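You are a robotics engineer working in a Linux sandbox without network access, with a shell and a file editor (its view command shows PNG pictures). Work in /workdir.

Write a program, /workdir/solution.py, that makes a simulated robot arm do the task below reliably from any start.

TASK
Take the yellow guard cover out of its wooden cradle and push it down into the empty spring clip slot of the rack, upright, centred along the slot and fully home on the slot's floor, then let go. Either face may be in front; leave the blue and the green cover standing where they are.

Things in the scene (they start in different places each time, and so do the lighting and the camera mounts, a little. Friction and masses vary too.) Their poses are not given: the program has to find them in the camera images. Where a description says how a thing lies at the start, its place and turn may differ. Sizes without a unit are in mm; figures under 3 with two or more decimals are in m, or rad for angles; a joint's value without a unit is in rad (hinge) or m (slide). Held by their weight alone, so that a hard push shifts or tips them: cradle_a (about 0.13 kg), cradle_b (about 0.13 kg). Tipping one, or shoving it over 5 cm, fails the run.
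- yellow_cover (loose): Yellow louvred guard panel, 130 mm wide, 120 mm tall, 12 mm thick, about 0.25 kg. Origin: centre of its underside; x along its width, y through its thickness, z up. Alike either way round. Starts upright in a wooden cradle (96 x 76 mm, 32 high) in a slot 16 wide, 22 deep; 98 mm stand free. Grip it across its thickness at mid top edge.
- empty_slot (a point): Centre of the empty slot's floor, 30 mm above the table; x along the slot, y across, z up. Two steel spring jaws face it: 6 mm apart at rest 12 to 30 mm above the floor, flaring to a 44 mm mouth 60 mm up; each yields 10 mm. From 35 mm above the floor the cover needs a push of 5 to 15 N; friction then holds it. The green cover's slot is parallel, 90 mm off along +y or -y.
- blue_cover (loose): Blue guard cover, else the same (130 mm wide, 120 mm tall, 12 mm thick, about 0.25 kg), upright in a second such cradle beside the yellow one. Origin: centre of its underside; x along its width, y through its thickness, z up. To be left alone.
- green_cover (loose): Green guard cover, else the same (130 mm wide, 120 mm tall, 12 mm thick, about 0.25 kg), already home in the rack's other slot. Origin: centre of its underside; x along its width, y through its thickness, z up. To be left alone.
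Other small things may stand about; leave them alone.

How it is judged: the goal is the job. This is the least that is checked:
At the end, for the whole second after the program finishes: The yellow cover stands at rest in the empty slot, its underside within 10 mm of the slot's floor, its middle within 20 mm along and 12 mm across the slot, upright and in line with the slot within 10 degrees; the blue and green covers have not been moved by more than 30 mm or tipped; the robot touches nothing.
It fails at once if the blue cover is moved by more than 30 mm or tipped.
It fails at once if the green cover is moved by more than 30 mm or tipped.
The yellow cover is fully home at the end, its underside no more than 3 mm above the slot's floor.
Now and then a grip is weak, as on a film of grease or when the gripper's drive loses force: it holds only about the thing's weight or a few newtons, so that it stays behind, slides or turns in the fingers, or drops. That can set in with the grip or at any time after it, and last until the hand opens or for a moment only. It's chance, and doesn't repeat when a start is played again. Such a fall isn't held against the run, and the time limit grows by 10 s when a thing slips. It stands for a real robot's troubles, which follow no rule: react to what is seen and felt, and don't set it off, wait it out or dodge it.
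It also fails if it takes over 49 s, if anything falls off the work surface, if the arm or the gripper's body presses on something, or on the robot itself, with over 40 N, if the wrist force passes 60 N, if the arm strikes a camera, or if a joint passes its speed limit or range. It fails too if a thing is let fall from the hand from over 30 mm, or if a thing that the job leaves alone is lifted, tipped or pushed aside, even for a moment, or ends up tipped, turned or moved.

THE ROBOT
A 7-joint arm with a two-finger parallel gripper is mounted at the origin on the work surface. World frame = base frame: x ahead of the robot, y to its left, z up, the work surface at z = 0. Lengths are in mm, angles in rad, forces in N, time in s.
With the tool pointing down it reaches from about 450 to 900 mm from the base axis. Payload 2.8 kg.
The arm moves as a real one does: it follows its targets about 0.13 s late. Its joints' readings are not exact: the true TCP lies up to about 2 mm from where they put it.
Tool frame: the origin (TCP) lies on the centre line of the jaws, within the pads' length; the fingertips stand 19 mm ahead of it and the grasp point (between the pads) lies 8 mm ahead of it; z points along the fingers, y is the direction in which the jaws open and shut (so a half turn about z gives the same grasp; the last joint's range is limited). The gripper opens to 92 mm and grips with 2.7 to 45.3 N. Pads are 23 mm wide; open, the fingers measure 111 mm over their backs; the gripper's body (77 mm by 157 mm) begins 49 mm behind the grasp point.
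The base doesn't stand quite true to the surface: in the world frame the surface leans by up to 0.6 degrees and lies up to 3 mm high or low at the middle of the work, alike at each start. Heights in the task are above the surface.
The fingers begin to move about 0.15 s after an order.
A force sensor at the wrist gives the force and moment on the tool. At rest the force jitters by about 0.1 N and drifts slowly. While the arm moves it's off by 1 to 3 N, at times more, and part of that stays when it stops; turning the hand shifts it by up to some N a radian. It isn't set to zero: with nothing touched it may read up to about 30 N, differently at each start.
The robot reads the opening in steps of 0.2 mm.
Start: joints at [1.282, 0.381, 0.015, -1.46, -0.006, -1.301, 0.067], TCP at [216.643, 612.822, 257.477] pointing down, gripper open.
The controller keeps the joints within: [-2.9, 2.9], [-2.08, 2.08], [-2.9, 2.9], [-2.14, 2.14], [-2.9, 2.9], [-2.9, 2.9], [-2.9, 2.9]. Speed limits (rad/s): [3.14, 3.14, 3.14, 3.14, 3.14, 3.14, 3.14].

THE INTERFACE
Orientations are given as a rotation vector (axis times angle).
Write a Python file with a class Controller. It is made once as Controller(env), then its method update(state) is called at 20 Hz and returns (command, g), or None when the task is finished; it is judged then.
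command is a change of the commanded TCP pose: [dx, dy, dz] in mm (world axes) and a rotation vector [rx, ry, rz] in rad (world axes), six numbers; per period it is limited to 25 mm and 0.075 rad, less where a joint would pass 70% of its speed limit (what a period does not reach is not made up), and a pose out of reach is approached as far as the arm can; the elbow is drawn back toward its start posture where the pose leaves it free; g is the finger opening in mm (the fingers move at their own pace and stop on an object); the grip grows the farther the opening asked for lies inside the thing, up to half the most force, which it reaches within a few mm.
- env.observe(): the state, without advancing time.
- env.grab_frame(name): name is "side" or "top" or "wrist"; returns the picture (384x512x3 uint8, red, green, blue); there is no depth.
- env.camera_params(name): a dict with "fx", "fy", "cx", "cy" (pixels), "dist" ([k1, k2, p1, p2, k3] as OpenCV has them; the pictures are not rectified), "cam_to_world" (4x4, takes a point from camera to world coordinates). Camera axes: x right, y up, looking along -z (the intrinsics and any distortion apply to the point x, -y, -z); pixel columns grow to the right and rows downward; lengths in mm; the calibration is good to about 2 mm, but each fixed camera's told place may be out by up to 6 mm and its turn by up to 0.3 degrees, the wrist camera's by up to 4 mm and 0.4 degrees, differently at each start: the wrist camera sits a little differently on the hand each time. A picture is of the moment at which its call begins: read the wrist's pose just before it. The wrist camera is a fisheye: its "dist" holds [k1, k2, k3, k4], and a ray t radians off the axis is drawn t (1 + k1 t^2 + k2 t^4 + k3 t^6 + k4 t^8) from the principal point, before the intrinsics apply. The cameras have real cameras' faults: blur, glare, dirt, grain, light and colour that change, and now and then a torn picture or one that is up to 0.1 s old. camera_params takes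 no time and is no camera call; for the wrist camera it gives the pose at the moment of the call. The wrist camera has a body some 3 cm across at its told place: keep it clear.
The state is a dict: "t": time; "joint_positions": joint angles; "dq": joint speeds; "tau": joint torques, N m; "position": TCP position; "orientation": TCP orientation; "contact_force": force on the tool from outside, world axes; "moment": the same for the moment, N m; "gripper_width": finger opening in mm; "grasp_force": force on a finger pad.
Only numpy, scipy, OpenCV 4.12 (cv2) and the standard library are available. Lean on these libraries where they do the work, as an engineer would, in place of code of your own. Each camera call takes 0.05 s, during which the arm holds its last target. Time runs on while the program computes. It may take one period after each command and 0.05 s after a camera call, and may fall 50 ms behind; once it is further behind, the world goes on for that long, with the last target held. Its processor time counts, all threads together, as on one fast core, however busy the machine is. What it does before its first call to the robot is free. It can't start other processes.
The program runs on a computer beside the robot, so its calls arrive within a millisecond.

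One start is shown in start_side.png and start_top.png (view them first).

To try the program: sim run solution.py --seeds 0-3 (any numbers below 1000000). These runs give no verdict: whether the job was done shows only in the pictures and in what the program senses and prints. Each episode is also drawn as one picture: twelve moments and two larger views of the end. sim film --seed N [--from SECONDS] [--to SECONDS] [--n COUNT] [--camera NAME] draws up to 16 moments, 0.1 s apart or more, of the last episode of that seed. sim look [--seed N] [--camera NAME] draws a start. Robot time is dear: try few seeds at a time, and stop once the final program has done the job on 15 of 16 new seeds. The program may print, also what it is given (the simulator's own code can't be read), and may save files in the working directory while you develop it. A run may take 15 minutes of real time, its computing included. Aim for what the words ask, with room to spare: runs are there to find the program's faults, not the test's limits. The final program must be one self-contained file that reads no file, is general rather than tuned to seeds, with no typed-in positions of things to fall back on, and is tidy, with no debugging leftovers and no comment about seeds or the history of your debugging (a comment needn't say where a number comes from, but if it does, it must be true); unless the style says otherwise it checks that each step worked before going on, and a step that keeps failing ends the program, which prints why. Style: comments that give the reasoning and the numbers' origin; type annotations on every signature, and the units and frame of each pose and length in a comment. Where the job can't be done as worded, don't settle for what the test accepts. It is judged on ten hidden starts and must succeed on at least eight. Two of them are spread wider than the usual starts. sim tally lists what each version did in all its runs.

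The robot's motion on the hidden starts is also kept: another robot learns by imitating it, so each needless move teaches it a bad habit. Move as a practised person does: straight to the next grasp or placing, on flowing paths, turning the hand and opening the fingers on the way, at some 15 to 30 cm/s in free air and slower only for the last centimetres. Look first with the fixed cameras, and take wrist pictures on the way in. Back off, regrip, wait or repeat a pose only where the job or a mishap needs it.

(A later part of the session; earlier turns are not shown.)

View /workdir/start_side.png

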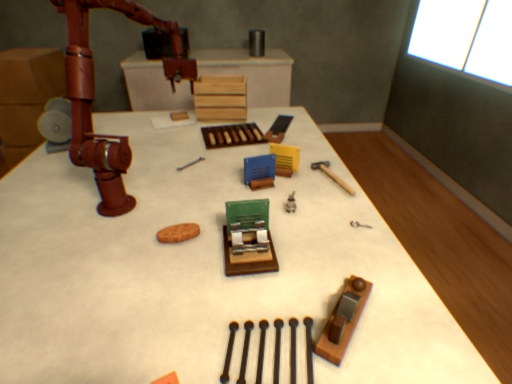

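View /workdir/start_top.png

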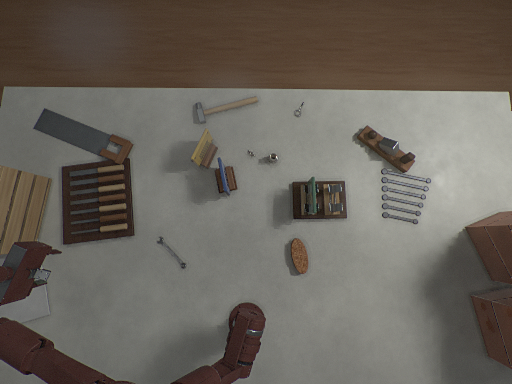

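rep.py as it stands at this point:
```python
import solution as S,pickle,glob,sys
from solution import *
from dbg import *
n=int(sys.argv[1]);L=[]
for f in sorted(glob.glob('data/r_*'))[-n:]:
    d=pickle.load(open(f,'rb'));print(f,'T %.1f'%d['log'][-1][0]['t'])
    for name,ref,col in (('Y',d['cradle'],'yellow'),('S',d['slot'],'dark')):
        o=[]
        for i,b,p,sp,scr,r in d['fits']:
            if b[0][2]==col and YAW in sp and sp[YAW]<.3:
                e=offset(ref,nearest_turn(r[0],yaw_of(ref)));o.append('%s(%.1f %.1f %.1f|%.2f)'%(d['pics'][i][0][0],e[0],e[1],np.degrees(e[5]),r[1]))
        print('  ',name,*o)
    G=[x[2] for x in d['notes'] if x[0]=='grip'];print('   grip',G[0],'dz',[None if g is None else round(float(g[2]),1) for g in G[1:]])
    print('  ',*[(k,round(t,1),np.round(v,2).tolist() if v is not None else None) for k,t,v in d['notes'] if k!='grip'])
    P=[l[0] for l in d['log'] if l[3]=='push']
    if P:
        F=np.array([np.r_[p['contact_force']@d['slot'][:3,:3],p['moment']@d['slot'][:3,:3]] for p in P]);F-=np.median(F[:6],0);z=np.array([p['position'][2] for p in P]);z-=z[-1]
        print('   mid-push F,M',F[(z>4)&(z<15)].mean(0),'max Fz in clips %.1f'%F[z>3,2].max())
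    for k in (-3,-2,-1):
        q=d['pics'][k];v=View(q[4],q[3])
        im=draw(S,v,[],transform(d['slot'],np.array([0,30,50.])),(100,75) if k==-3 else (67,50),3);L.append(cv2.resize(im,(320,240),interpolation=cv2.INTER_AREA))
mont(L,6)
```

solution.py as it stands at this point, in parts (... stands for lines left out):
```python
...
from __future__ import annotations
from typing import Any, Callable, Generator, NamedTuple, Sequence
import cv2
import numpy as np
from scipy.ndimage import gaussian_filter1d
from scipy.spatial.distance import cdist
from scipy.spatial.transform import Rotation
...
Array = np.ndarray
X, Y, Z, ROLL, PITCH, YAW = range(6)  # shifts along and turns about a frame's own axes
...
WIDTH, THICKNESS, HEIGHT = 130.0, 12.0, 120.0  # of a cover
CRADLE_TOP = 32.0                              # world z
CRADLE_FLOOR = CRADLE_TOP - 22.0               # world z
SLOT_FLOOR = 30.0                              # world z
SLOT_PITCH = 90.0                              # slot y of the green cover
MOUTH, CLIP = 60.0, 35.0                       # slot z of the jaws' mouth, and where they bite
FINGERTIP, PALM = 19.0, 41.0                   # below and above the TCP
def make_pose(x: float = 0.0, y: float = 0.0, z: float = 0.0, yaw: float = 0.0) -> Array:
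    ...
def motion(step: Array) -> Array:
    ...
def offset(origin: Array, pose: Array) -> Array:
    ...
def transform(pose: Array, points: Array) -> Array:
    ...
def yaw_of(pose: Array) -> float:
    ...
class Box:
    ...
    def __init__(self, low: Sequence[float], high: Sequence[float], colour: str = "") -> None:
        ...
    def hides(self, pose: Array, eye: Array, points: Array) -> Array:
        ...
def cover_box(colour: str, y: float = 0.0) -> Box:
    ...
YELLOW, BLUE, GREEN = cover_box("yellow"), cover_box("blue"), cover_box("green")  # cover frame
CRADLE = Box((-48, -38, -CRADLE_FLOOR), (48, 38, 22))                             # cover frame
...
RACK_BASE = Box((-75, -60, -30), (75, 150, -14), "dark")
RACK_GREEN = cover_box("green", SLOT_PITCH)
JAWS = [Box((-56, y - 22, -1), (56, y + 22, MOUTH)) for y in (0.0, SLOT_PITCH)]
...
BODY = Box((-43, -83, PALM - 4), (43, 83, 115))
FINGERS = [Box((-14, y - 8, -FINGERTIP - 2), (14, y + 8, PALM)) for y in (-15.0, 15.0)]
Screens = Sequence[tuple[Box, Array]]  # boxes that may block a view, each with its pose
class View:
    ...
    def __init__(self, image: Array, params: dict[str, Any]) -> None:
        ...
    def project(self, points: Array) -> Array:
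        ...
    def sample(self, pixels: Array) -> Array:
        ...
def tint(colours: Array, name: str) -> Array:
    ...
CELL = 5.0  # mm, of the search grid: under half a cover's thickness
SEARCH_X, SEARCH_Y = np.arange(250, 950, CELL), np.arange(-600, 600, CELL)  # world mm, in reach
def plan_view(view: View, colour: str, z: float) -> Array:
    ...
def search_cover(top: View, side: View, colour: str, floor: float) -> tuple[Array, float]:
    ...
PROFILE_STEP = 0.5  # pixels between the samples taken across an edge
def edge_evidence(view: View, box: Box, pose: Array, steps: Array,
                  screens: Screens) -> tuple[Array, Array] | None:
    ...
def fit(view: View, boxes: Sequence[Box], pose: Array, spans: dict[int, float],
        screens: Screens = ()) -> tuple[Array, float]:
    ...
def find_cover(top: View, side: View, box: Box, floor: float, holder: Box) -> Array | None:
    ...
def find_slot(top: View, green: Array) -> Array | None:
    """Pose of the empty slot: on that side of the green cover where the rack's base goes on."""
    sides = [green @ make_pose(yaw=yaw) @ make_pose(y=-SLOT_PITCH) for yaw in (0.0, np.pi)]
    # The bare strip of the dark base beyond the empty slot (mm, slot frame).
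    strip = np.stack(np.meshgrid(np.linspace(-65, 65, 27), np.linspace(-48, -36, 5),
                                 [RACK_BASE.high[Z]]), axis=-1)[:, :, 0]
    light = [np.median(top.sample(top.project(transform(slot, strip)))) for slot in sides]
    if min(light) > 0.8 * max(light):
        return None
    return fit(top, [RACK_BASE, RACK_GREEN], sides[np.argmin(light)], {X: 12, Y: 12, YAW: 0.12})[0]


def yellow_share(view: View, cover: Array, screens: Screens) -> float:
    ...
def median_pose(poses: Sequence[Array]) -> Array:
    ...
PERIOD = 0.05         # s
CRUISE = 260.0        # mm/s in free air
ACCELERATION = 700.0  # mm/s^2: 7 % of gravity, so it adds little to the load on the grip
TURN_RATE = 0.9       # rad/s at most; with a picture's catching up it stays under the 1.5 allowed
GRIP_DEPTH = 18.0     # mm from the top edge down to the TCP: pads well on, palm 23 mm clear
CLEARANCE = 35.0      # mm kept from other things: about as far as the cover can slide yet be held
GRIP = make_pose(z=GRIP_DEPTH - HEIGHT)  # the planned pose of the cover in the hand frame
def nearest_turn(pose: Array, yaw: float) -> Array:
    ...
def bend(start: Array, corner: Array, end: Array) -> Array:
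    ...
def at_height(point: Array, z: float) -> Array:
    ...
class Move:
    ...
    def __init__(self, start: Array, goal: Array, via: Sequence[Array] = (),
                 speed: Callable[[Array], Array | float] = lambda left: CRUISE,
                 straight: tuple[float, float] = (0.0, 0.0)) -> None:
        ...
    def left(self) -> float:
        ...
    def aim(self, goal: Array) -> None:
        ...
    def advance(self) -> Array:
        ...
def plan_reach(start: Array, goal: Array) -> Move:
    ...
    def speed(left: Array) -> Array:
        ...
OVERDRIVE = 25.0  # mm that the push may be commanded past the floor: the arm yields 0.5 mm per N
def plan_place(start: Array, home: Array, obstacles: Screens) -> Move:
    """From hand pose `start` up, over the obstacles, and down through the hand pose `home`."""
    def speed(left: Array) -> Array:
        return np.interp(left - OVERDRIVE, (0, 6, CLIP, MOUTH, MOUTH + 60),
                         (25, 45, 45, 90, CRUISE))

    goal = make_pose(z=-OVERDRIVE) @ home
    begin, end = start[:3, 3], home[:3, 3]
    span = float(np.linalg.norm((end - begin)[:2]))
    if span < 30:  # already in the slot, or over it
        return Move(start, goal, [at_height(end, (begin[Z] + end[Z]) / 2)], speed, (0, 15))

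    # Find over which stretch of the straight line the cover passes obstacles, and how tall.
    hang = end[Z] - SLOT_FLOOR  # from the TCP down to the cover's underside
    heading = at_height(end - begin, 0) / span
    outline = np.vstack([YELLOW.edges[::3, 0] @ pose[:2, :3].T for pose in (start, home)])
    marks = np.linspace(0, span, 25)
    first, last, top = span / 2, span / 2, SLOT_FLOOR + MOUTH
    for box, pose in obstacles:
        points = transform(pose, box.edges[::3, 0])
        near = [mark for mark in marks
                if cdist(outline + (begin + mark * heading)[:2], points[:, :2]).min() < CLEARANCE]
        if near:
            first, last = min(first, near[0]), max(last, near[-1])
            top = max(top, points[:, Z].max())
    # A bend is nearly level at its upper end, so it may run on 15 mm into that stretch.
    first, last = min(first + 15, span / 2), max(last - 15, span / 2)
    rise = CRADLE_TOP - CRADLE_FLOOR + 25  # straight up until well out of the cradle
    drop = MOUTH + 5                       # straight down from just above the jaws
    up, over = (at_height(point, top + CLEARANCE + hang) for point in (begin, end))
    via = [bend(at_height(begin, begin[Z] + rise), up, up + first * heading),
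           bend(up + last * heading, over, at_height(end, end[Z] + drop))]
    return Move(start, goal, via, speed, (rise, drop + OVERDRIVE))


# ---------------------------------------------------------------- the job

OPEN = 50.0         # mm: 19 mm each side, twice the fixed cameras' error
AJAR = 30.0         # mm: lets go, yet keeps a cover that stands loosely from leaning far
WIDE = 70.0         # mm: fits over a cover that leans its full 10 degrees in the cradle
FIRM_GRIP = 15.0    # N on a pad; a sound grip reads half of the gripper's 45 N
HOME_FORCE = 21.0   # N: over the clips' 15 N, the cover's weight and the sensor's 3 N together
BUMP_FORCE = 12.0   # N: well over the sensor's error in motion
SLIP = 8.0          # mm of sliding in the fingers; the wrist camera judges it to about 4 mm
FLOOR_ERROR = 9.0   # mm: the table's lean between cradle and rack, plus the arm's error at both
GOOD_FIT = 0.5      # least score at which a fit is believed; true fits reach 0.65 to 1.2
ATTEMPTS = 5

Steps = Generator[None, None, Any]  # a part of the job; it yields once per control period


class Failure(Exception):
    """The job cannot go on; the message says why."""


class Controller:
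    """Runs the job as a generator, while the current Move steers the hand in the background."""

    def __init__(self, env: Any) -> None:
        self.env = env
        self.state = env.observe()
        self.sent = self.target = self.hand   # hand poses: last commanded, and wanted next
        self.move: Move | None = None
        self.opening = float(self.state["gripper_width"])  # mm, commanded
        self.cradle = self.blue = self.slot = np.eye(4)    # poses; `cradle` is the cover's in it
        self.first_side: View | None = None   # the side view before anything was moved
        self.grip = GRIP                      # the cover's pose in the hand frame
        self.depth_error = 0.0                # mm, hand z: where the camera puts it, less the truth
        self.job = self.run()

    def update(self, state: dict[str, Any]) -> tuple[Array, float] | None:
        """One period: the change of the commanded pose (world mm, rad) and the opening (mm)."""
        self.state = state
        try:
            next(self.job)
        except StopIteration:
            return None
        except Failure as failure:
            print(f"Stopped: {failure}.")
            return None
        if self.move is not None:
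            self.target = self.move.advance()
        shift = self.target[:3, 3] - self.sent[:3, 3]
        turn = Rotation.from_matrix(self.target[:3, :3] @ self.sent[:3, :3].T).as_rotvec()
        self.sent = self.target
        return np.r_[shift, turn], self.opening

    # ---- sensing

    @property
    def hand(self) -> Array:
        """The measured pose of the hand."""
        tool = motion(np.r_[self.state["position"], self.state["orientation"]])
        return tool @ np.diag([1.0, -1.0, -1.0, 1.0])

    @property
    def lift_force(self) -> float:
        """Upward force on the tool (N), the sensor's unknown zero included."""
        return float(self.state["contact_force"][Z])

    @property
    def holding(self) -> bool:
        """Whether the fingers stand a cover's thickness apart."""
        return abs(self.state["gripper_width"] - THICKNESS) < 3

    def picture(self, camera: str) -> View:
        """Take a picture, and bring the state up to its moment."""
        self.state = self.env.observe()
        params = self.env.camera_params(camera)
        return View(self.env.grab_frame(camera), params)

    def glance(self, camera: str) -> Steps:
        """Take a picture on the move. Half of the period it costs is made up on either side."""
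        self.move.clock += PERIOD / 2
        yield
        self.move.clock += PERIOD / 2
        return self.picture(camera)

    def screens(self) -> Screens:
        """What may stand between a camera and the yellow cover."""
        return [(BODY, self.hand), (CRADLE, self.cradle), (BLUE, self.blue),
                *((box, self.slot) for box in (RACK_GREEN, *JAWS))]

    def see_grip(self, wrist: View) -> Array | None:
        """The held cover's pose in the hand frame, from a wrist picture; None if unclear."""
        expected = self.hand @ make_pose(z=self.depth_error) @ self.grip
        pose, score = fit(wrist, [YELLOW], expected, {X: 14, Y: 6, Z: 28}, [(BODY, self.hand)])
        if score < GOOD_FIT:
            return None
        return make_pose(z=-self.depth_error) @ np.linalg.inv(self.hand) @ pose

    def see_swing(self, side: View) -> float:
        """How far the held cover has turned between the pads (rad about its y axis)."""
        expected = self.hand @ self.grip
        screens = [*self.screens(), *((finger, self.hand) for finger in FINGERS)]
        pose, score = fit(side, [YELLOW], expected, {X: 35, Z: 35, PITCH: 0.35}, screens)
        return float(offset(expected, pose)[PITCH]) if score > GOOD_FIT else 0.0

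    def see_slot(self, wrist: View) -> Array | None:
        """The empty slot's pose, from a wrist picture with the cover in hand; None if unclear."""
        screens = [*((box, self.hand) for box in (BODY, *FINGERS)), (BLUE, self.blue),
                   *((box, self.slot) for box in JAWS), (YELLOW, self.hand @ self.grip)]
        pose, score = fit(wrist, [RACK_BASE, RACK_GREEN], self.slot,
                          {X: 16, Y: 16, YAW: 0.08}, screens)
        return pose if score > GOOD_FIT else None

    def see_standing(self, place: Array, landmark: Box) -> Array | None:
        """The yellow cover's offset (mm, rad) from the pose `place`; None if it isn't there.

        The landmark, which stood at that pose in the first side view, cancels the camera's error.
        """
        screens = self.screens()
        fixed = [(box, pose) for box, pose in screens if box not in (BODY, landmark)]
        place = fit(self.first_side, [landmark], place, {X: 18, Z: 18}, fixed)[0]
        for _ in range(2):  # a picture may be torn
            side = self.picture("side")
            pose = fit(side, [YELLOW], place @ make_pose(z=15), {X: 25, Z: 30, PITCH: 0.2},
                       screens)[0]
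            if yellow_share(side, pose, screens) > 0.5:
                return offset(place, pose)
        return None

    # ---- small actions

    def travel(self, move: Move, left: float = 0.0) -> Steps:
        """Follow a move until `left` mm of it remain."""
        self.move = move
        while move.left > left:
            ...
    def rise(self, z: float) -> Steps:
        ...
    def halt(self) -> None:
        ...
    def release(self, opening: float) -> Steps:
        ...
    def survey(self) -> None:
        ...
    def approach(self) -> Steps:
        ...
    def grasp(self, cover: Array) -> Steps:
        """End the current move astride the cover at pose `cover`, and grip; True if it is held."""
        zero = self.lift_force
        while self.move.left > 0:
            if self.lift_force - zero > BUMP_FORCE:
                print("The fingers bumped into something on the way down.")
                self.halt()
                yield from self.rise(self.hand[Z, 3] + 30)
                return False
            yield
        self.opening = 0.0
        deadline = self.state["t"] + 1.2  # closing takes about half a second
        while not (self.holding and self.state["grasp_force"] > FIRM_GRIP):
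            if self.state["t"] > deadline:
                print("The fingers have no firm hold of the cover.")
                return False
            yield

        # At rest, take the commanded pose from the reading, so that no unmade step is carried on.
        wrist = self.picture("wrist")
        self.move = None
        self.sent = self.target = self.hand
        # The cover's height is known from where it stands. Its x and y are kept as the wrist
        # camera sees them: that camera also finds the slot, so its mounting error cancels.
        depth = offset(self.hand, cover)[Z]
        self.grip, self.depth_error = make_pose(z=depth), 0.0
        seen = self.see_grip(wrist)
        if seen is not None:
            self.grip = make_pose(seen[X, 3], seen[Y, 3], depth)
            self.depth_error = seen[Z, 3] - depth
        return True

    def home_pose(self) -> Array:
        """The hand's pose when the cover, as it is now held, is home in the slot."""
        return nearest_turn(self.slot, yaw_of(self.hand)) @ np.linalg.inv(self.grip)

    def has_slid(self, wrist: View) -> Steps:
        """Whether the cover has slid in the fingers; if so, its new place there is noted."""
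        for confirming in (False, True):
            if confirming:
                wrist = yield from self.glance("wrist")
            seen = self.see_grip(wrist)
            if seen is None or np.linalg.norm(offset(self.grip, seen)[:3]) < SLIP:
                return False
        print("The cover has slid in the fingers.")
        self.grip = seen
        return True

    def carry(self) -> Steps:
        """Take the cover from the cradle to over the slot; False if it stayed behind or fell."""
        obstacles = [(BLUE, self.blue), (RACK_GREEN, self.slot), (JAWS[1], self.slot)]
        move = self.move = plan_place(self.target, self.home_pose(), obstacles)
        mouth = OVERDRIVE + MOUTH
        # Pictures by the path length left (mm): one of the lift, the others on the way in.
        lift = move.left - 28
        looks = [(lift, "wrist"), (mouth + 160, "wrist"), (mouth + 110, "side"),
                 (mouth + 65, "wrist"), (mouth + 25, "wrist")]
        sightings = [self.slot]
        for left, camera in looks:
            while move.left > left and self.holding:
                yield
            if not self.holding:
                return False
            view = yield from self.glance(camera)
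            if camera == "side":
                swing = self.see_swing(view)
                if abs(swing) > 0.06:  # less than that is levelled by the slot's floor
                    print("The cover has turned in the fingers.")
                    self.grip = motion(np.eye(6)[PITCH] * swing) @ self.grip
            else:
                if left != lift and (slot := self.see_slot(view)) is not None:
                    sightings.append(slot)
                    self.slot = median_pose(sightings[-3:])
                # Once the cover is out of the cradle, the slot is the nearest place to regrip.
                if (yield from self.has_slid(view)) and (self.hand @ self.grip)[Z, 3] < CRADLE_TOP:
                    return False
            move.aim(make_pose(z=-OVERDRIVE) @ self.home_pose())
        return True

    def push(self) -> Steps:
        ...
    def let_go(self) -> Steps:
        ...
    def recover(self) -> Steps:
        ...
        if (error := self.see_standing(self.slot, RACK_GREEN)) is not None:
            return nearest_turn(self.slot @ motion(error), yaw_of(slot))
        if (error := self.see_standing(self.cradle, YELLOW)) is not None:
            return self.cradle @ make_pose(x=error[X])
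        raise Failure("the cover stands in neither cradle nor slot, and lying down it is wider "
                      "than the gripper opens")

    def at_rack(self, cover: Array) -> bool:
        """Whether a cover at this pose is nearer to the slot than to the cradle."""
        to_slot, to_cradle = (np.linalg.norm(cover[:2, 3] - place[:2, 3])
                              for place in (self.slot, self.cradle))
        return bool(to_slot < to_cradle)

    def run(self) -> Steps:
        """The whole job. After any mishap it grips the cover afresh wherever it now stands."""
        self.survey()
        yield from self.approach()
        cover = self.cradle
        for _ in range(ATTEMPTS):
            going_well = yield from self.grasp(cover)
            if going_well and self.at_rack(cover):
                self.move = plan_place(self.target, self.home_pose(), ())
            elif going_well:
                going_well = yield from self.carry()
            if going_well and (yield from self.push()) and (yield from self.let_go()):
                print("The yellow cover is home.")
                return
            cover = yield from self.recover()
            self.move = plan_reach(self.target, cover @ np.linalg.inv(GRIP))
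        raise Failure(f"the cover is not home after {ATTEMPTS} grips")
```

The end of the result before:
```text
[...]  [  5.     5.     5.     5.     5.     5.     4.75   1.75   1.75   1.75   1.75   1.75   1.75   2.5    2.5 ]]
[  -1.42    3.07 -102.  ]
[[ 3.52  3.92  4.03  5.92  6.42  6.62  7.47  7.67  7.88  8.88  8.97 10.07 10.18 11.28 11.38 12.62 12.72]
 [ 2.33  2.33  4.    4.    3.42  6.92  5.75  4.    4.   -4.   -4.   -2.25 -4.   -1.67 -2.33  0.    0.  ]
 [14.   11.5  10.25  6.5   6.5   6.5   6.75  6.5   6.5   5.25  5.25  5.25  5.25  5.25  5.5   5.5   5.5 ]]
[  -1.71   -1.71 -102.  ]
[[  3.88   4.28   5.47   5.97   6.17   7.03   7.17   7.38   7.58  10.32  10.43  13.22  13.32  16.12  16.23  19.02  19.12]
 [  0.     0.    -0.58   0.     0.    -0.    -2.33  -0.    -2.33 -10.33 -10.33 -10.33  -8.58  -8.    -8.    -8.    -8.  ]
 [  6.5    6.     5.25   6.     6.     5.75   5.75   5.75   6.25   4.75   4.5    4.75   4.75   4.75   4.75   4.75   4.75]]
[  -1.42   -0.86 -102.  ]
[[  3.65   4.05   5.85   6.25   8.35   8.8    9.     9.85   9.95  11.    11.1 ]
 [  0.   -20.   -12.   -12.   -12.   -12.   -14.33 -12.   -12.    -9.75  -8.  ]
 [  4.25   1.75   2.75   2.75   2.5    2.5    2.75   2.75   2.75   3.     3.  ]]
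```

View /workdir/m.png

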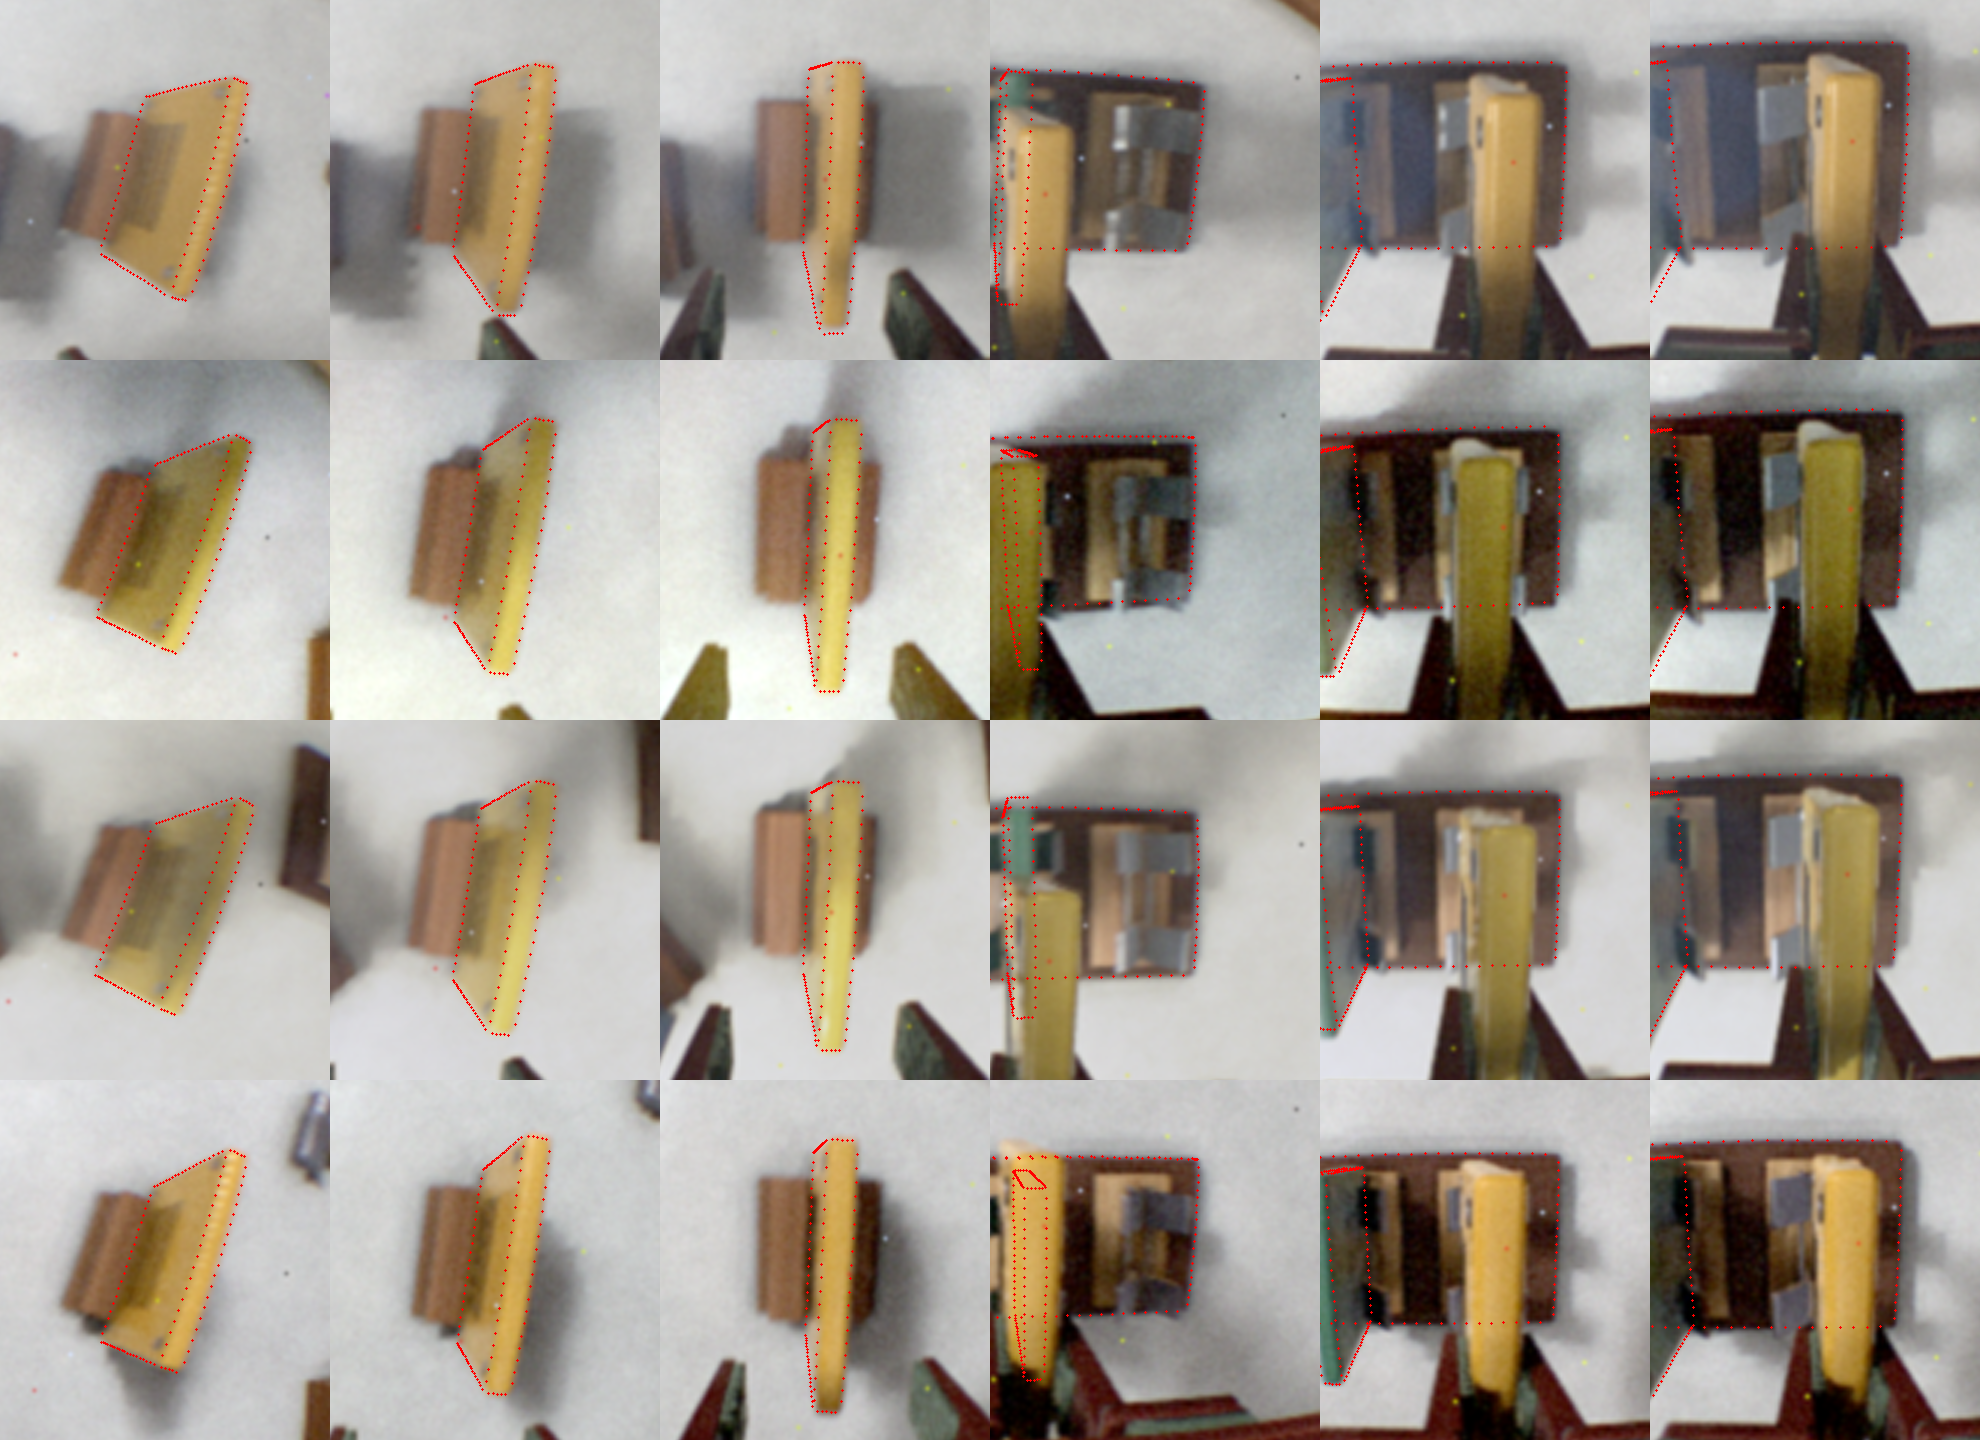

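```bash
cd /workdir; python3 - <<'E'
s=open('solution.py').read()
def between(a,b,new):
    global s
    i=s.index(a);j=s.index(b,i);s=s[:i]+new+s[j:]
def rep(a,b):
    global s
    assert s.count(a)==1,a;s=s.replace(a,b)
between('    def see_grip','    def see_swing','''    def see_grip(self, wrist: View, spans: dict[int, float]) -> Array:
        """The held cover's pose in the hand frame, from a wrist picture; as before if unclear."""
        expected = self.hand @ make_pose(z=self.depth_error) @ self.grip
        pose, score = fit(wrist, [YELLOW], expected, spans, [(BODY, self.hand)])
        if score < GOOD_FIT:
            return self.grip
        return make_pose(z=-self.depth_error) @ np.linalg.inv(self.hand) @ pose

    def has_slid(self, wrist: View) -> bool:
        """Whether the cover has slid between the pads; if so, its new place there is noted."""
        seen = self.see_grip(wrist, SLIDE_SPANS)
        if np.linalg.norm(offset(self.grip, seen)[:3]) < SLIP:
            return False
        print("The cover has slid in the fingers.")
        self.grip = seen
        return True

''')
between('    def see_standing','    # ---- small','''    def see_standing(self, place: Array, landmarks: Sequence[Box]) -> Array | None:
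        """The yellow cover's offset (mm, rad) from the pose `place`; None if it isn't there.

        The landmarks, which stood at that pose in the first side view, cancel the camera's error.
        """
        screens = self.screens()
        fixed = [(box, pose) for box, pose in screens if box not in (BODY, *landmarks)]
        place = fit(self.first_side, landmarks, place, {X: 18, Z: 18}, fixed)[0]
        for _ in range(2):  # a picture may be torn
            side = self.picture("side")
            pose = fit(side, [YELLOW], place @ make_pose(z=15), {X: 25, Z: 30, PITCH: 0.2},
                       screens)[0]
            if yellow_share(side, pose, screens) > 0.5:
                return offset(place, pose)
        return None

''')
between('        # At rest, take the commanded','    def home_pose','''        # At rest, take the commanded pose from the reading, so that no unmade step is carried on.
        self.move = None
        self.sent = self.target = self.hand
        self.grip = make_pose(y=self.grip[Y, 3], z=offset(self.hand, cover)[Z])
        return True

    def note_grip(self) -> Steps:
        """Record how the wrist camera sees the freshly gripped cover, as the next move begins.

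        Its x and y are kept as seen: the same camera finds the slot, so the camera's mounting
        error cancels. Its height is known from where it stood, and calibrates the slip check.
        """
        for _ in range(2):  # by then even a stale picture shows shut fingers, yet the arm still lags
            yield
        wrist = yield from self.glance("wrist")
        self.depth_error = 0.0
        self.grip = self.see_grip(wrist, {X: 14, Y: 6})
        self.depth_error = self.see_grip(wrist, SLIDE_SPANS)[Z, 3] - self.grip[Z, 3]

''')
between('    def has_slid(self, wrist: View) -> Steps','    def at_rack','''    def aim_home(self) -> None:
        """Correct the placing move for the latest poses of the slot and of the held cover."""
        self.move.aim(make_pose(z=-OVERDRIVE) @ self.home_pose())

    def carry(self) -> Steps:
        """Follow the placing move to over the slot; False if the cover stayed behind or fell."""
        sightings = [self.slot]
        # Pictures on the way in, by the path length (mm) left to the slot's mouth.
        for left, camera in ((160, "wrist"), (110, "side"), (65, "wrist"), (25, "wrist")):
            while self.holding and self.move.left > left + MOUTH + OVERDRIVE:
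                yield
            if not self.holding:
                print("The cover has slipped out of the fingers.")
                return False
            view = yield from self.glance(camera)
            if camera == "wrist":
                self.has_slid(view)  # if so, aim lower or higher: the slot is the place to regrip
                if (slot := self.see_slot(view)) is not None:
                    sightings.append(slot)
                    self.slot = median_pose(sightings[-3:])
            elif abs(swing := self.see_swing(view)) > 0.08:  # the slot's floor levels any less
                print("The cover has turned in the fingers.")
                self.grip = motion(np.eye(6)[PITCH] * swing) @ self.grip
            self.aim_home()
        return True

    def push(self) -> Steps:
        """Go on down until the slot's floor is felt; False if the cover slid, fell or jammed."""
        self.aim_home()
        free = [self.force_zero]  # readings from before the clips bite: the sensor's zero
        next_look = CLIP - 14     # mm above the floor: by then a cover that stalled has slid enough
        while self.holding and self.move.left > 0:
            height = (self.hand @ self.grip)[Z, 3] - SLOT_FLOOR
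            if height > MOUTH:
                free.append(self.lift_force)
            if self.lift_force - np.median(free) > HOME_FORCE:
                # Well inside the clips, nothing but the floor can resist that much.
                if height > CLIP / 2:
                    print(f"The cover is stuck {height:.0f} mm above the slot's floor.")
                return height <= CLIP / 2
            if height < -FLOOR_ERROR:
                break
            if 0 < height < next_look:
                next_look = height - 8  # often enough to see a slip before the palm arrives
                if self.has_slid((yield from self.glance("wrist"))):
                    return False
            yield
        print("The grip gave way before the slot's floor was felt.")
        return False

    def let_go(self) -> Steps:
        """Release the cover and withdraw; True if it is then seen to stand home."""
        self.halt()
        yield from self.release(OPEN)
        yield from self.rise(SLOT_FLOOR + HEIGHT + FINGERTIP + CLEARANCE)
        # The side camera's blur spans some 5 mm, so this catches plain faults only: the last
        # millimetres were checked by touch. A second picture rules out a torn one.
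        for _ in range(2):
            error = self.see_standing(self.slot, RACK)
            if error is not None and error[Z] < 12 and abs(error[PITCH]) < 0.14:
                return True
        print("The cover is not seen to stand home.")
        return False

    def recover(self) -> Steps:
        """After a mishap, open the fingers where the cover is supported; gives its pose."""
        self.move = None
        if self.holding:
            self.halt()
            cover = self.hand @ self.grip @ make_pose(y=-self.grip[Y, 3])  # between the pads
            if cover[Z, 3] > SLOT_FLOOR + MOUTH - 10:
                raise Failure("the cover does not enter the slot's mouth")
            yield from self.release(AJAR)
            cover[Z, 3] = max(cover[Z, 3], SLOT_FLOOR) if self.at_rack(cover) else CRADLE_FLOOR
            return cover
        yield from self.release(WIDE)
        if (error := self.see_standing(self.slot, RACK)) is not None:
            return nearest_turn(self.slot @ motion(error), yaw_of(self.hand))
        if (error := self.see_standing(self.cradle, [YELLOW])) is not None:
            return self.cradle @ make_pose(x=error[X])
        raise Failure("the cover is seen in neither cradle nor slot, and lying down it is wider "
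                      "than the gripper opens")

''')
between('            going_well = yield from self.grasp','            cover = yield from self.recover','''            if (yield from self.grasp(cover)):
                obstacles = [(BLUE, self.blue), (RACK_GREEN, self.slot), (JAWS[1], self.slot)]
                self.move = plan_place(self.target, self.home_pose(), obstacles)
                yield from self.note_grip()
                over_slot = self.at_rack(cover) or (yield from self.carry())
                if over_slot and (yield from self.push()) and (yield from self.let_go()):
                    print("The yellow cover is home.")
                    return
''')
rep('''        self.opening = 0.0
''','''        self.opening, self.force_zero = 0.0, self.lift_force
''')
rep('''        self.job = self.run()''','''        self.force_zero = 0.0                 # N: the upward force read just before gripping
        self.job = self.run()''')
rep('ATTEMPTS = 5\n','ATTEMPTS = 5\nSLIDE_SPANS = {X: 14.0, Z: 28.0}  # mm, cover frame: how far off a slid cover is looked for\n')
s=s.replace('[RACK_BASE, RACK_GREEN]','RACK')
rep('JAWS = [','RACK = [RACK_BASE, RACK_GREEN]  # the parts by which the rack is located\nJAWS = [')
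open('solution.py','w').write(s)
s=open('wrap.txt').read()
rep("def see_grip(s,v):","def see_grip(s,v,sp):");rep("super().see_grip(v)","super().see_grip(v,sp)")
open('wrap.txt','w').write(s)
E
cat solution.py wrap.txt > dev.py; sim run dev.py --seeds 0-5 | grep -v drawn; python3 rep.py 6
```

View /workdir/m.png

```text
seed 0: ran (10.37 s, 0.28 s of it while the program computed)
  peaks (forces smoothed over 0.04 s; joint_speed as a share of its limit): {'wrist_N': 24.35, 'joint_speed': 0.22}
  printed:
    The yellow cover is home.
    slot [ 538.1 -165.6   30.   -15.8] cradle [493.9 133.1  10.  -22.3]
seed 1: ran (10.96 s, 0.26 s of it while the program computed)
  peaks (forces smoothed over 0.04 s; joint_speed as a share of its limit): {'wrist_N': 22.52, 'joint_speed': 0.19}
  printed:
    The yellow cover is home.
    slot [ 661.5 -193.4   30.    16.7] cradle [593.3 320.9  10.   -2.7]
seed 2: ran (11.13 s, 0.23 s of it while the program computed)
  peaks (forces smoothed over 0.04 s; joint_speed as a share of its limit): {'wrist_N': 23.11, 'joint_speed': 0.17}
  printed:
    The yellow cover is home.
    slot [ 577.4 -297.3   30.   -13.3] cradle [589.5 190.7  10.    0.7]
seed 3: ran (11.11 s, 0.21 s of it while the program computed)
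  peaks (forces smoothed over 0.04 s; joint_speed as a share of its limit): {'wrist_N': 23.72, 'joint_speed': 0.18}
  printed:
    The yellow cover is home.
    slot [ 514.  -202.2   30.     3.7] cradle [635.9 329.7  10.   -3.3]
seed 4: ran (11.17 s, 0.28 s of it while the program computed)
  peaks (forces smoothed over 0.04 s; joint_speed as a share of its limit): {'wrist_N': 24.1, 'joint_speed': 0.17}
  printed:
    The yellow cover is home.
    slot [ 564.9 -318.    30.   -13.3] cradle [656.3  31.1  10.   -0.9]
seed 5: ran (10.39 s, 0.24 s of it while the program computed)
  peaks (forces smoothed over 0.04 s; joint_speed as a share of its limit): {'wrist_N': 21.65, 'joint_speed': 0.19}
  printed:
    The yellow cover is home.
    slot [ 679.3 -121.5   30.   172. ] cradle [585.3 251.1  10.  -14.4]
6 run
data/r_1799216962_514_329.pkl T 9.6
   Y t(-0.5 -3.9 0.3|0.60) w(0.5 -0.3 -0.3|0.64) w(0.0 0.2 -0.0|0.57) w(-0.8 0.0 0.6|0.99)
   S t(-2.3 -2.5 -1.3|1.07) w(-0.0 -1.6 -0.7|1.22) w(0.2 1.1 0.2|0.88) w(-0.0 0.0 -0.0|0.85)
   grip [-1.71 -0.73 -0.  ] dz [-0.0, 0.0, 0.0, 0.0, 0.0, 1.8, 0.0]
   ('swing', 6.3, -0.02) ('push', 8.6, [1.0, -1.89]) ('stand', 9.6, [-0.0, 0.0, 2.14, 0.0, -0.03, -0.0])
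   mid-push F,M [-1.02 -0.16  1.76 -0.04 -0.   -0.11] max Fz in clips 7.0
data/r_1799216963_538_133.pkl T 8.9
   Y t(2.9 0.3 -0.6|0.49) w(1.4 -0.0 -1.3|0.59) w(-0.4 0.2 -0.0|0.53) w(-0.0 -0.8 0.1|0.93)
   S t(1.7 0.0 -0.7|0.82) w(7.5 -9.2 -0.0|1.04) w(0.0 1.3 0.3|0.73) w(-0.6 0.0 0.0|0.72)
   grip [-1.42 -1.96  0.  ] dz [0.0, 0.0, -0.0, -0.0, -0.0, -0.0, -0.0]
   ('swing', 5.8, 0.05) ('push', 7.9, [1.0, -0.6]) ('stand', 8.9, [3.57, 0.0, 8.93, 0.0, 0.0, 0.0])
   mid-push F,M [ 0.76  0.84  1.42 -0.14 -0.01 -0.08] max Fz in clips 6.8
data/r_1799216964_661_320.pkl T 9.5
   Y t(-3.3 0.7 0.3|0.63) w(0.0 -0.0 -0.0|0.71) w(-0.2 0.3 0.1|0.58) w(6.1 -4.2 -0.8|0.97)
   S t(-3.2 6.9 -1.4|0.82) w(3.5 -0.1 -2.1|1.16) w(0.0 1.1 0.2|0.81) w(-0.9 -0.2 0.0|0.81)
   grip [-1.42  3.07  0.  ] dz [2.3, 2.3, 1.8, 4.0, 2.3, 4.0, 3.4]
   ('swing', 6.2, 0.0) ('push', 8.5, [1.0, -1.06]) ('stand', 9.5, [-10.5, 0.0, 8.92, 0.0, 0.09, 0.0])
   mid-push F,M [ 0.52  0.24  2.56  0.1  -0.03 -0.35] max Fz in clips 8.1
data/r_1799216965_577_190.pkl T 9.6
   Y t(8.5 2.2 -0.7|0.58) w(1.2 -0.3 0.0|0.61) w(-0.3 0.0 0.4|0.53) w(0.0 1.3 -0.7|0.83)
   S t(3.5 3.1 -1.0|0.88) w(1.1 -0.4 -0.3|1.09) w(0.0 1.3 -0.0|0.71) w(-1.1 0.0 0.1|0.73)
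   grip [-0.83 -0.86  0.  ] dz [-1.8, -0.0, -0.0, 0.0, 4.0, 4.0, 0.0]
   ('swing', 6.3, 0.01) ('push', 8.6, [1.0, -3.19]) ('stand', 9.6, [1.04, 0.0, 4.63, 0.0, -0.01, 0.0])
   mid-push F,M [-0.76  0.89  1.77  0.23 -0.04 -0.  ] max Fz in clips 7.6
data/r_1799216978_679_251.pkl T 8.9
   Y t(-3.6 -2.7 0.8|0.65) w(1.5 0.7 -1.4|0.69) w(0.0 0.0 0.0|0.58) w(-0.4 -0.7 0.3|1.01)
   S t(9.1 1.5 0.2|0.88) w(2.3 1.4 2.1|0.90) w(-0.2 -0.0 -0.0|0.96) w(0.0 -0.2 -0.1|0.93)
   grip [-1.13 -1.46 -0.  ] dz [0.0, -4.0, -4.0, 0.0, -1.7, -2.3, -4.0]
   ('swing', 5.7, -0.0) ('push', 7.9, [1.0, -0.65]) ('stand', 8.9, [0.6, 0.0, -2.14, -0.0, -0.03, -0.0])
   mid-push F,M [-0.14  0.85  2.14  0.19  0.02  0.4 ] max Fz in clips 11.7
data/r_1799216979_564_31.pkl T 9.7
   Y t(-5.3 -3.0 0.9|0.72) w(1.6 0.4 -1.7|0.65) w(-0.8 0.0 -0.0|0.54) w(-0.0 -1.3 0.7|0.91)
   S t(-6.9 1.4 -0.8|0.79) w(0.0 1.3 -0.1|1.05) w(0.2 -0.0 0.3|0.81) w(-1.0 -0.0 0.0|0.83)
   grip [-0.88  0.25  0.  ] dz [-2.3, -0.0, -4.0, -4.0, 0.0, -0.0, -0.0]
   ('swing', 6.5, 0.01) ('push', 8.7, [1.0, 2.27]) ('stand', 9.7, [0.54, 0.0, -1.53, 0.0, 0.02, -0.0])
   mid-push F,M [ 0.06  0.78  1.    0.12 -0.01 -0.29] max Fz in clips 6.3
```

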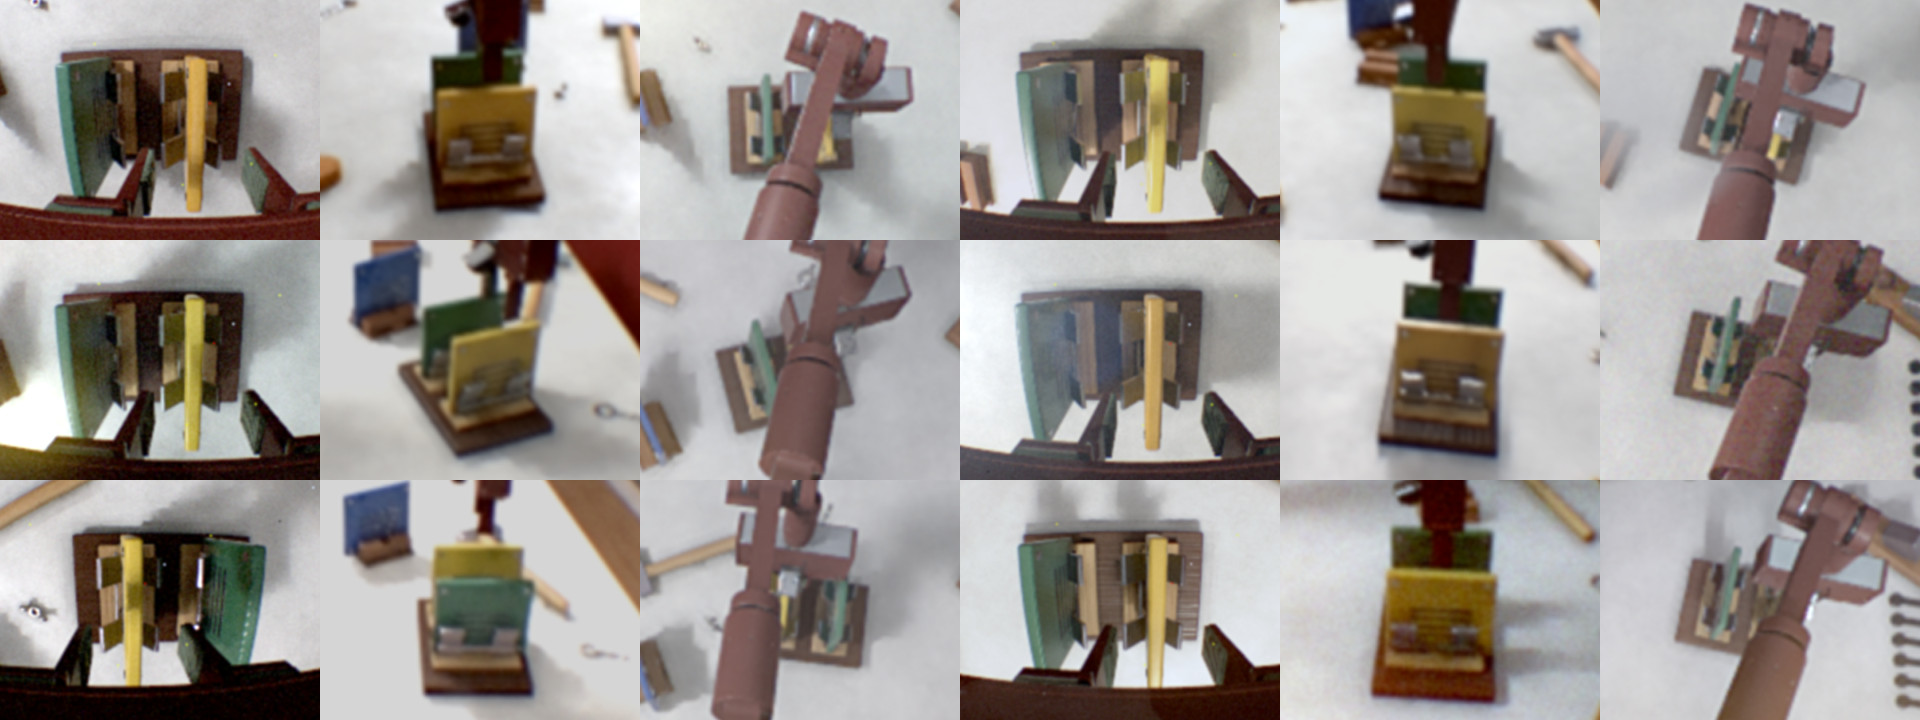

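```bash
cd /workdir; cat > ed.py <<'E'
s=open('solution.py').read()
def between(a,b,new):
    global s
    i=s.index(a);j=s.index(b,i);s=s[:i]+new+s[j:]
def rep(a,b):
    global s
    assert s.count(a)==1,a;s=s.replace(a,b)
def save(): open('solution.py','w').write(s)
E
python3 - <<'E'
from ed import *
rep('GOOD_FIT = 0.5      # least score at which a fit is believed; true fits reach 0.65 to 1.2','GOOD_FIT = 0.38     # least score at which a fit is believed; true fits score 0.5 to 1.2')
rep('error[Z] < 12 and abs(error[PITCH]) < 0.14','error[Z] < CLIP / 2 and abs(error[PITCH]) < 0.15')
between('                # Well inside the clips','            if height < -FLOOR','''                self.halt()
                if height < CLIP:  # within the clips, nothing but the floor resists that much
                    return True
                yield
                raise Failure(f"the cover is stuck {height:.0f} mm above the slot's floor")
''')
rep('''home."""
        self.halt()
''','''home."""
''')
rep('slid, fell or jammed','slid or fell')
rep('''            if cover[Z, 3] > SLOT_FLOOR + MOUTH - 10:
                raise Failure("the cover does not enter the slot's mouth")
''','')
between('            if (yield from self.grasp(cover)):','                    print("The yellow','''            if (yield from self.grasp(cover)):
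                over_slot = self.at_rack(cover)
                if over_slot:
                    self.move = plan_place(self.target, self.home_pose(), ())
                else:
                    over_slot = yield from self.carry()
                if over_slot and (yield from self.push()) and (yield from self.let_go()):
''')
rep('''        """Follow the placing move to over the slot; False if the cover stayed behind or fell."""
''','''        """Take the cover from the cradle to over the slot; False if it stayed behind or fell."""
        obstacles = [(BLUE, self.blue), (RACK_GREEN, self.slot), (JAWS[1], self.slot)]
        self.move = plan_place(self.target, self.home_pose(), obstacles)
        yield from self.note_grip()
''')
rep('as the next move begins','as the lift begins')
between('    def aim_home','    def carry','')
rep('''        self.aim_home()
        free''','        free')
rep('self.aim_home()','self.move.aim(make_pose(z=-OVERDRIVE) @ self.home_pose())')
save()
E
cat > fault.txt <<'E'
def _fault(s,r):
    c,g=r;h=(s.hand@s.grip)[2,3]-30
    if s.n==1 and g==0:
        k=getattr(s,'k',0)
        if MODE==1 and s.phase=='push' and h<45: g=12.3
        if MODE==2 and s.phase=='push' and k<5: g=20;s.k=k+1
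        if MODE==3 and s.phase=='carry' and h>90 and k<1: g=13;s.k=k+1
        if MODE==4 and s.phase=='carry' and h>-19 and k<5: g=16;s.k=k+1
    return c,g
Controller.fault=_fault
E
for m in 1 2 3 4; do (cat solution.py wrap.txt; echo MODE=$m; cat fault.txt) > devf.py; sim run devf.py --seeds $((m+5)); done;  python3 rep.py 4 2>/dev/null
```

View /workdir/m.png

```text
seed 6: ran (11.37 s, 0.27 s of it while the program computed)
  peaks (forces smoothed over 0.04 s; joint_speed as a share of its limit): {'wrist_N': 26.98, 'joint_speed': 0.2}
  printed:
    The cover has slid in the fingers.
    The yellow cover is home.
    slot [ 455.6 -118.9   30.   176.5] cradle [589.2  28.2  10.    9.1]
seed 6 drawn, picture: /workdir/pics/film_22_6.png
1 run
seed 7: ran (15.69 s, 0.14 s of it while the program computed)
  peaks (forces smoothed over 0.04 s; joint_speed as a share of its limit): {'wrist_N': 3.69, 'joint_speed': 0.21}
  printed:
    The grip gave way before the slot's floor was felt.
    The fingers have no firm hold of the cover.
    The fingers have no firm hold of the cover.
    The fingers have no firm hold of the cover.
    The fingers have no firm hold of the cover.
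    Stopped: the cover is not home after 5 grips.
    slot [ 602.3 -145.2   30.    -8.7] cradle [665.8 126.9  10.    2.8]
seed 7 drawn, picture: /workdir/pics/film_23_7.png
1 run
seed 8: ran (13.05 s, 0.2 s of it while the program computed)
  peaks (forces smoothed over 0.04 s; joint_speed as a share of its limit): {'wrist_N': 6.98, 'joint_speed': 0.34}
  printed:
    The cover has slid in the fingers.
    The cover has slid in the fingers.
    The cover has slid in the fingers.
    The grip gave way before the slot's floor was felt.
    The cover has slid in the fingers.
    The cover has slid in the fingers.
    Stopped: the cover is not home after 5 grips.
    slot [ 512.8 -102.3   30.  -171.2] cradle [593.2 239.1  10.    7.7]
seed 8 drawn, picture: /workdir/pics/film_24_8.png
1 run
seed 9: ran (12.83 s, 0.23 s of it while the program computed)
  peaks (forces smoothed over 0.04 s; joint_speed as a share of its limit): {'wrist_N': 22.31, 'joint_speed': 0.37}
  printed:
    The cover has slipped out of the fingers.
    The yellow cover is home.
    slot [ 699.7 -107.3   30.  -170.7] cradle [598.3 174.8  10.  -23. ]
seed 9 drawn, picture: /workdir/pics/film_25_9.png
1 run
data/r_1799217028_455_28.pkl T 9.9
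   Y t(-1.9 -0.2 0.9|0.73) w(3.5 -17.4 0.0|0.68) w(0.0 0.0 -0.1|0.52) w(-0.8 0.2 0.6|0.83)
   S t(0.9 0.0 0.0|0.93) w(3.2 -9.1 -2.0|0.00) w(-3.6 -0.0 -1.3|0.74) w(0.0 1.3 0.5|0.76)
   grip [-1.13 -1.71 -0.  ] dz [-2.3, 0.0, 4.0, 2.3, 19.9, -2.3, -1.8]
   ('swing', 5.4, -0.01) ('push', 6.9, [0.0, 38.1]) ('push', 8.9, [1.0, 3.36]) ('stand', 9.9, [-4.09, 0.0, -4.64, -0.0, 0.0, -0.0])
   mid-push F,M [-0.99 -0.9   1.47 -0.1   0.03 -0.04] max Fz in clips 7.2
data/r_1799217055_602_126.pkl T 14.2
   Y t(-4.3 -3.7 1.2|0.69) w(0.7 -0.3 -0.1|0.68) w(0.0 0.6 0.0|0.53) w(-1.8 0.0 1.5|0.99)
   S t(-2.3 -1.9 -0.3|0.86) w(1.0 -0.0 0.0|1.27) w(0.0 1.0 0.1|0.87) w(-0.0 0.0 0.0|0.87)
   grip [-2.29  1.36  0.  ] dz [0.0, 1.8, 0.0, 0.0]
   ('swing', 5.9, -0.02) ('push', 6.6, [0.0, 64.21]) ('stand', 6.9, [-3.71, -0.0, 40.0, -0.0, 0.06, 0.0]) ('stand', 8.8, [-5.2, -0.0, 38.67, -0.0, 0.07, -0.0]) ('stand', 10.6, [-4.85, -0.0, 38.74, -0.0, 0.07, -0.0]) ('stand', 12.3, [-5.07, -0.0, 40.54, -0.0, 0.07, -0.0]) ('stand', 14.2, [-5.15, 0.0, 39.29, -0.0, 0.07, -0.0])
   mid-push F,M [ 0.25  0.19  0.15 -0.   -0.02  0.  ] max Fz in clips 1.0
data/r_1799217097_512_239.pkl T 11.6
   Y t(-0.5 -5.2 1.6|0.57) w(0.6 -1.3 -0.1|0.68) w(0.0 0.1 0.0|0.54) w(-0.3 0.0 0.9|0.97)
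   S t(3.2 6.8 0.0|0.77) w(-0.5 -2.3 -2.1|0.75) w(1.0 -0.0 0.0|0.71) w(0.0 1.3 0.1|0.74)
   grip [-1.13  1.11  0.  ] dz [0.0, -14.3, -0.0, -2.3, -8.0, -20.6, -18.9, -20.7]
   ('swing', 5.3, -0.02) ('push', 6.8, [0.0, 9.14]) ('push', 7.8, [0.0, -11.48]) ('push', 9.4, [0.0, -9.09]) ('push', 10.4, [0.0, -18.87]) ('push', 11.3, [0.0, -20.67])
   mid-push F,M [ 0.7  -0.23  5.26 -0.11  0.08  0.31] max Fz in clips 6.6
data/r_1799217119_699_174.pkl T 11.3
   Y t(0.8 5.6 0.6|0.66) w(1.3 0.0 -0.3|0.53) w(-0.0 -0.1 0.6|0.49) w(-0.9 0.0 -0.0|0.79)
   S t(0.0 -4.2 -0.0|0.76) w(0.0 1.7 1.3|0.81) w(-0.0 -0.0 -0.0|0.87) w(0.0 -0.0 -0.0|0.78)
   grip [-2.88 -2.21  0.  ] dz [-0.0, 0.0, 0.0, -3.4, -4.0, -1.8, -4.0, -4.0, -4.0]
   ('stand', 4.9, None) ('stand', 4.9, [19.79, 0.0, -0.47, 0.0, 0.02, -0.0]) ('swing', 8.0, -0.03) ('push', 10.4, [1.0, -0.44]) ('stand', 11.3, [-3.57, -0.0, -2.14, 0.0, 0.0, 0.0])
   mid-push F,M [-0.13  1.2   1.47  0.12  0.02  0.37] max Fz in clips 11.7
```

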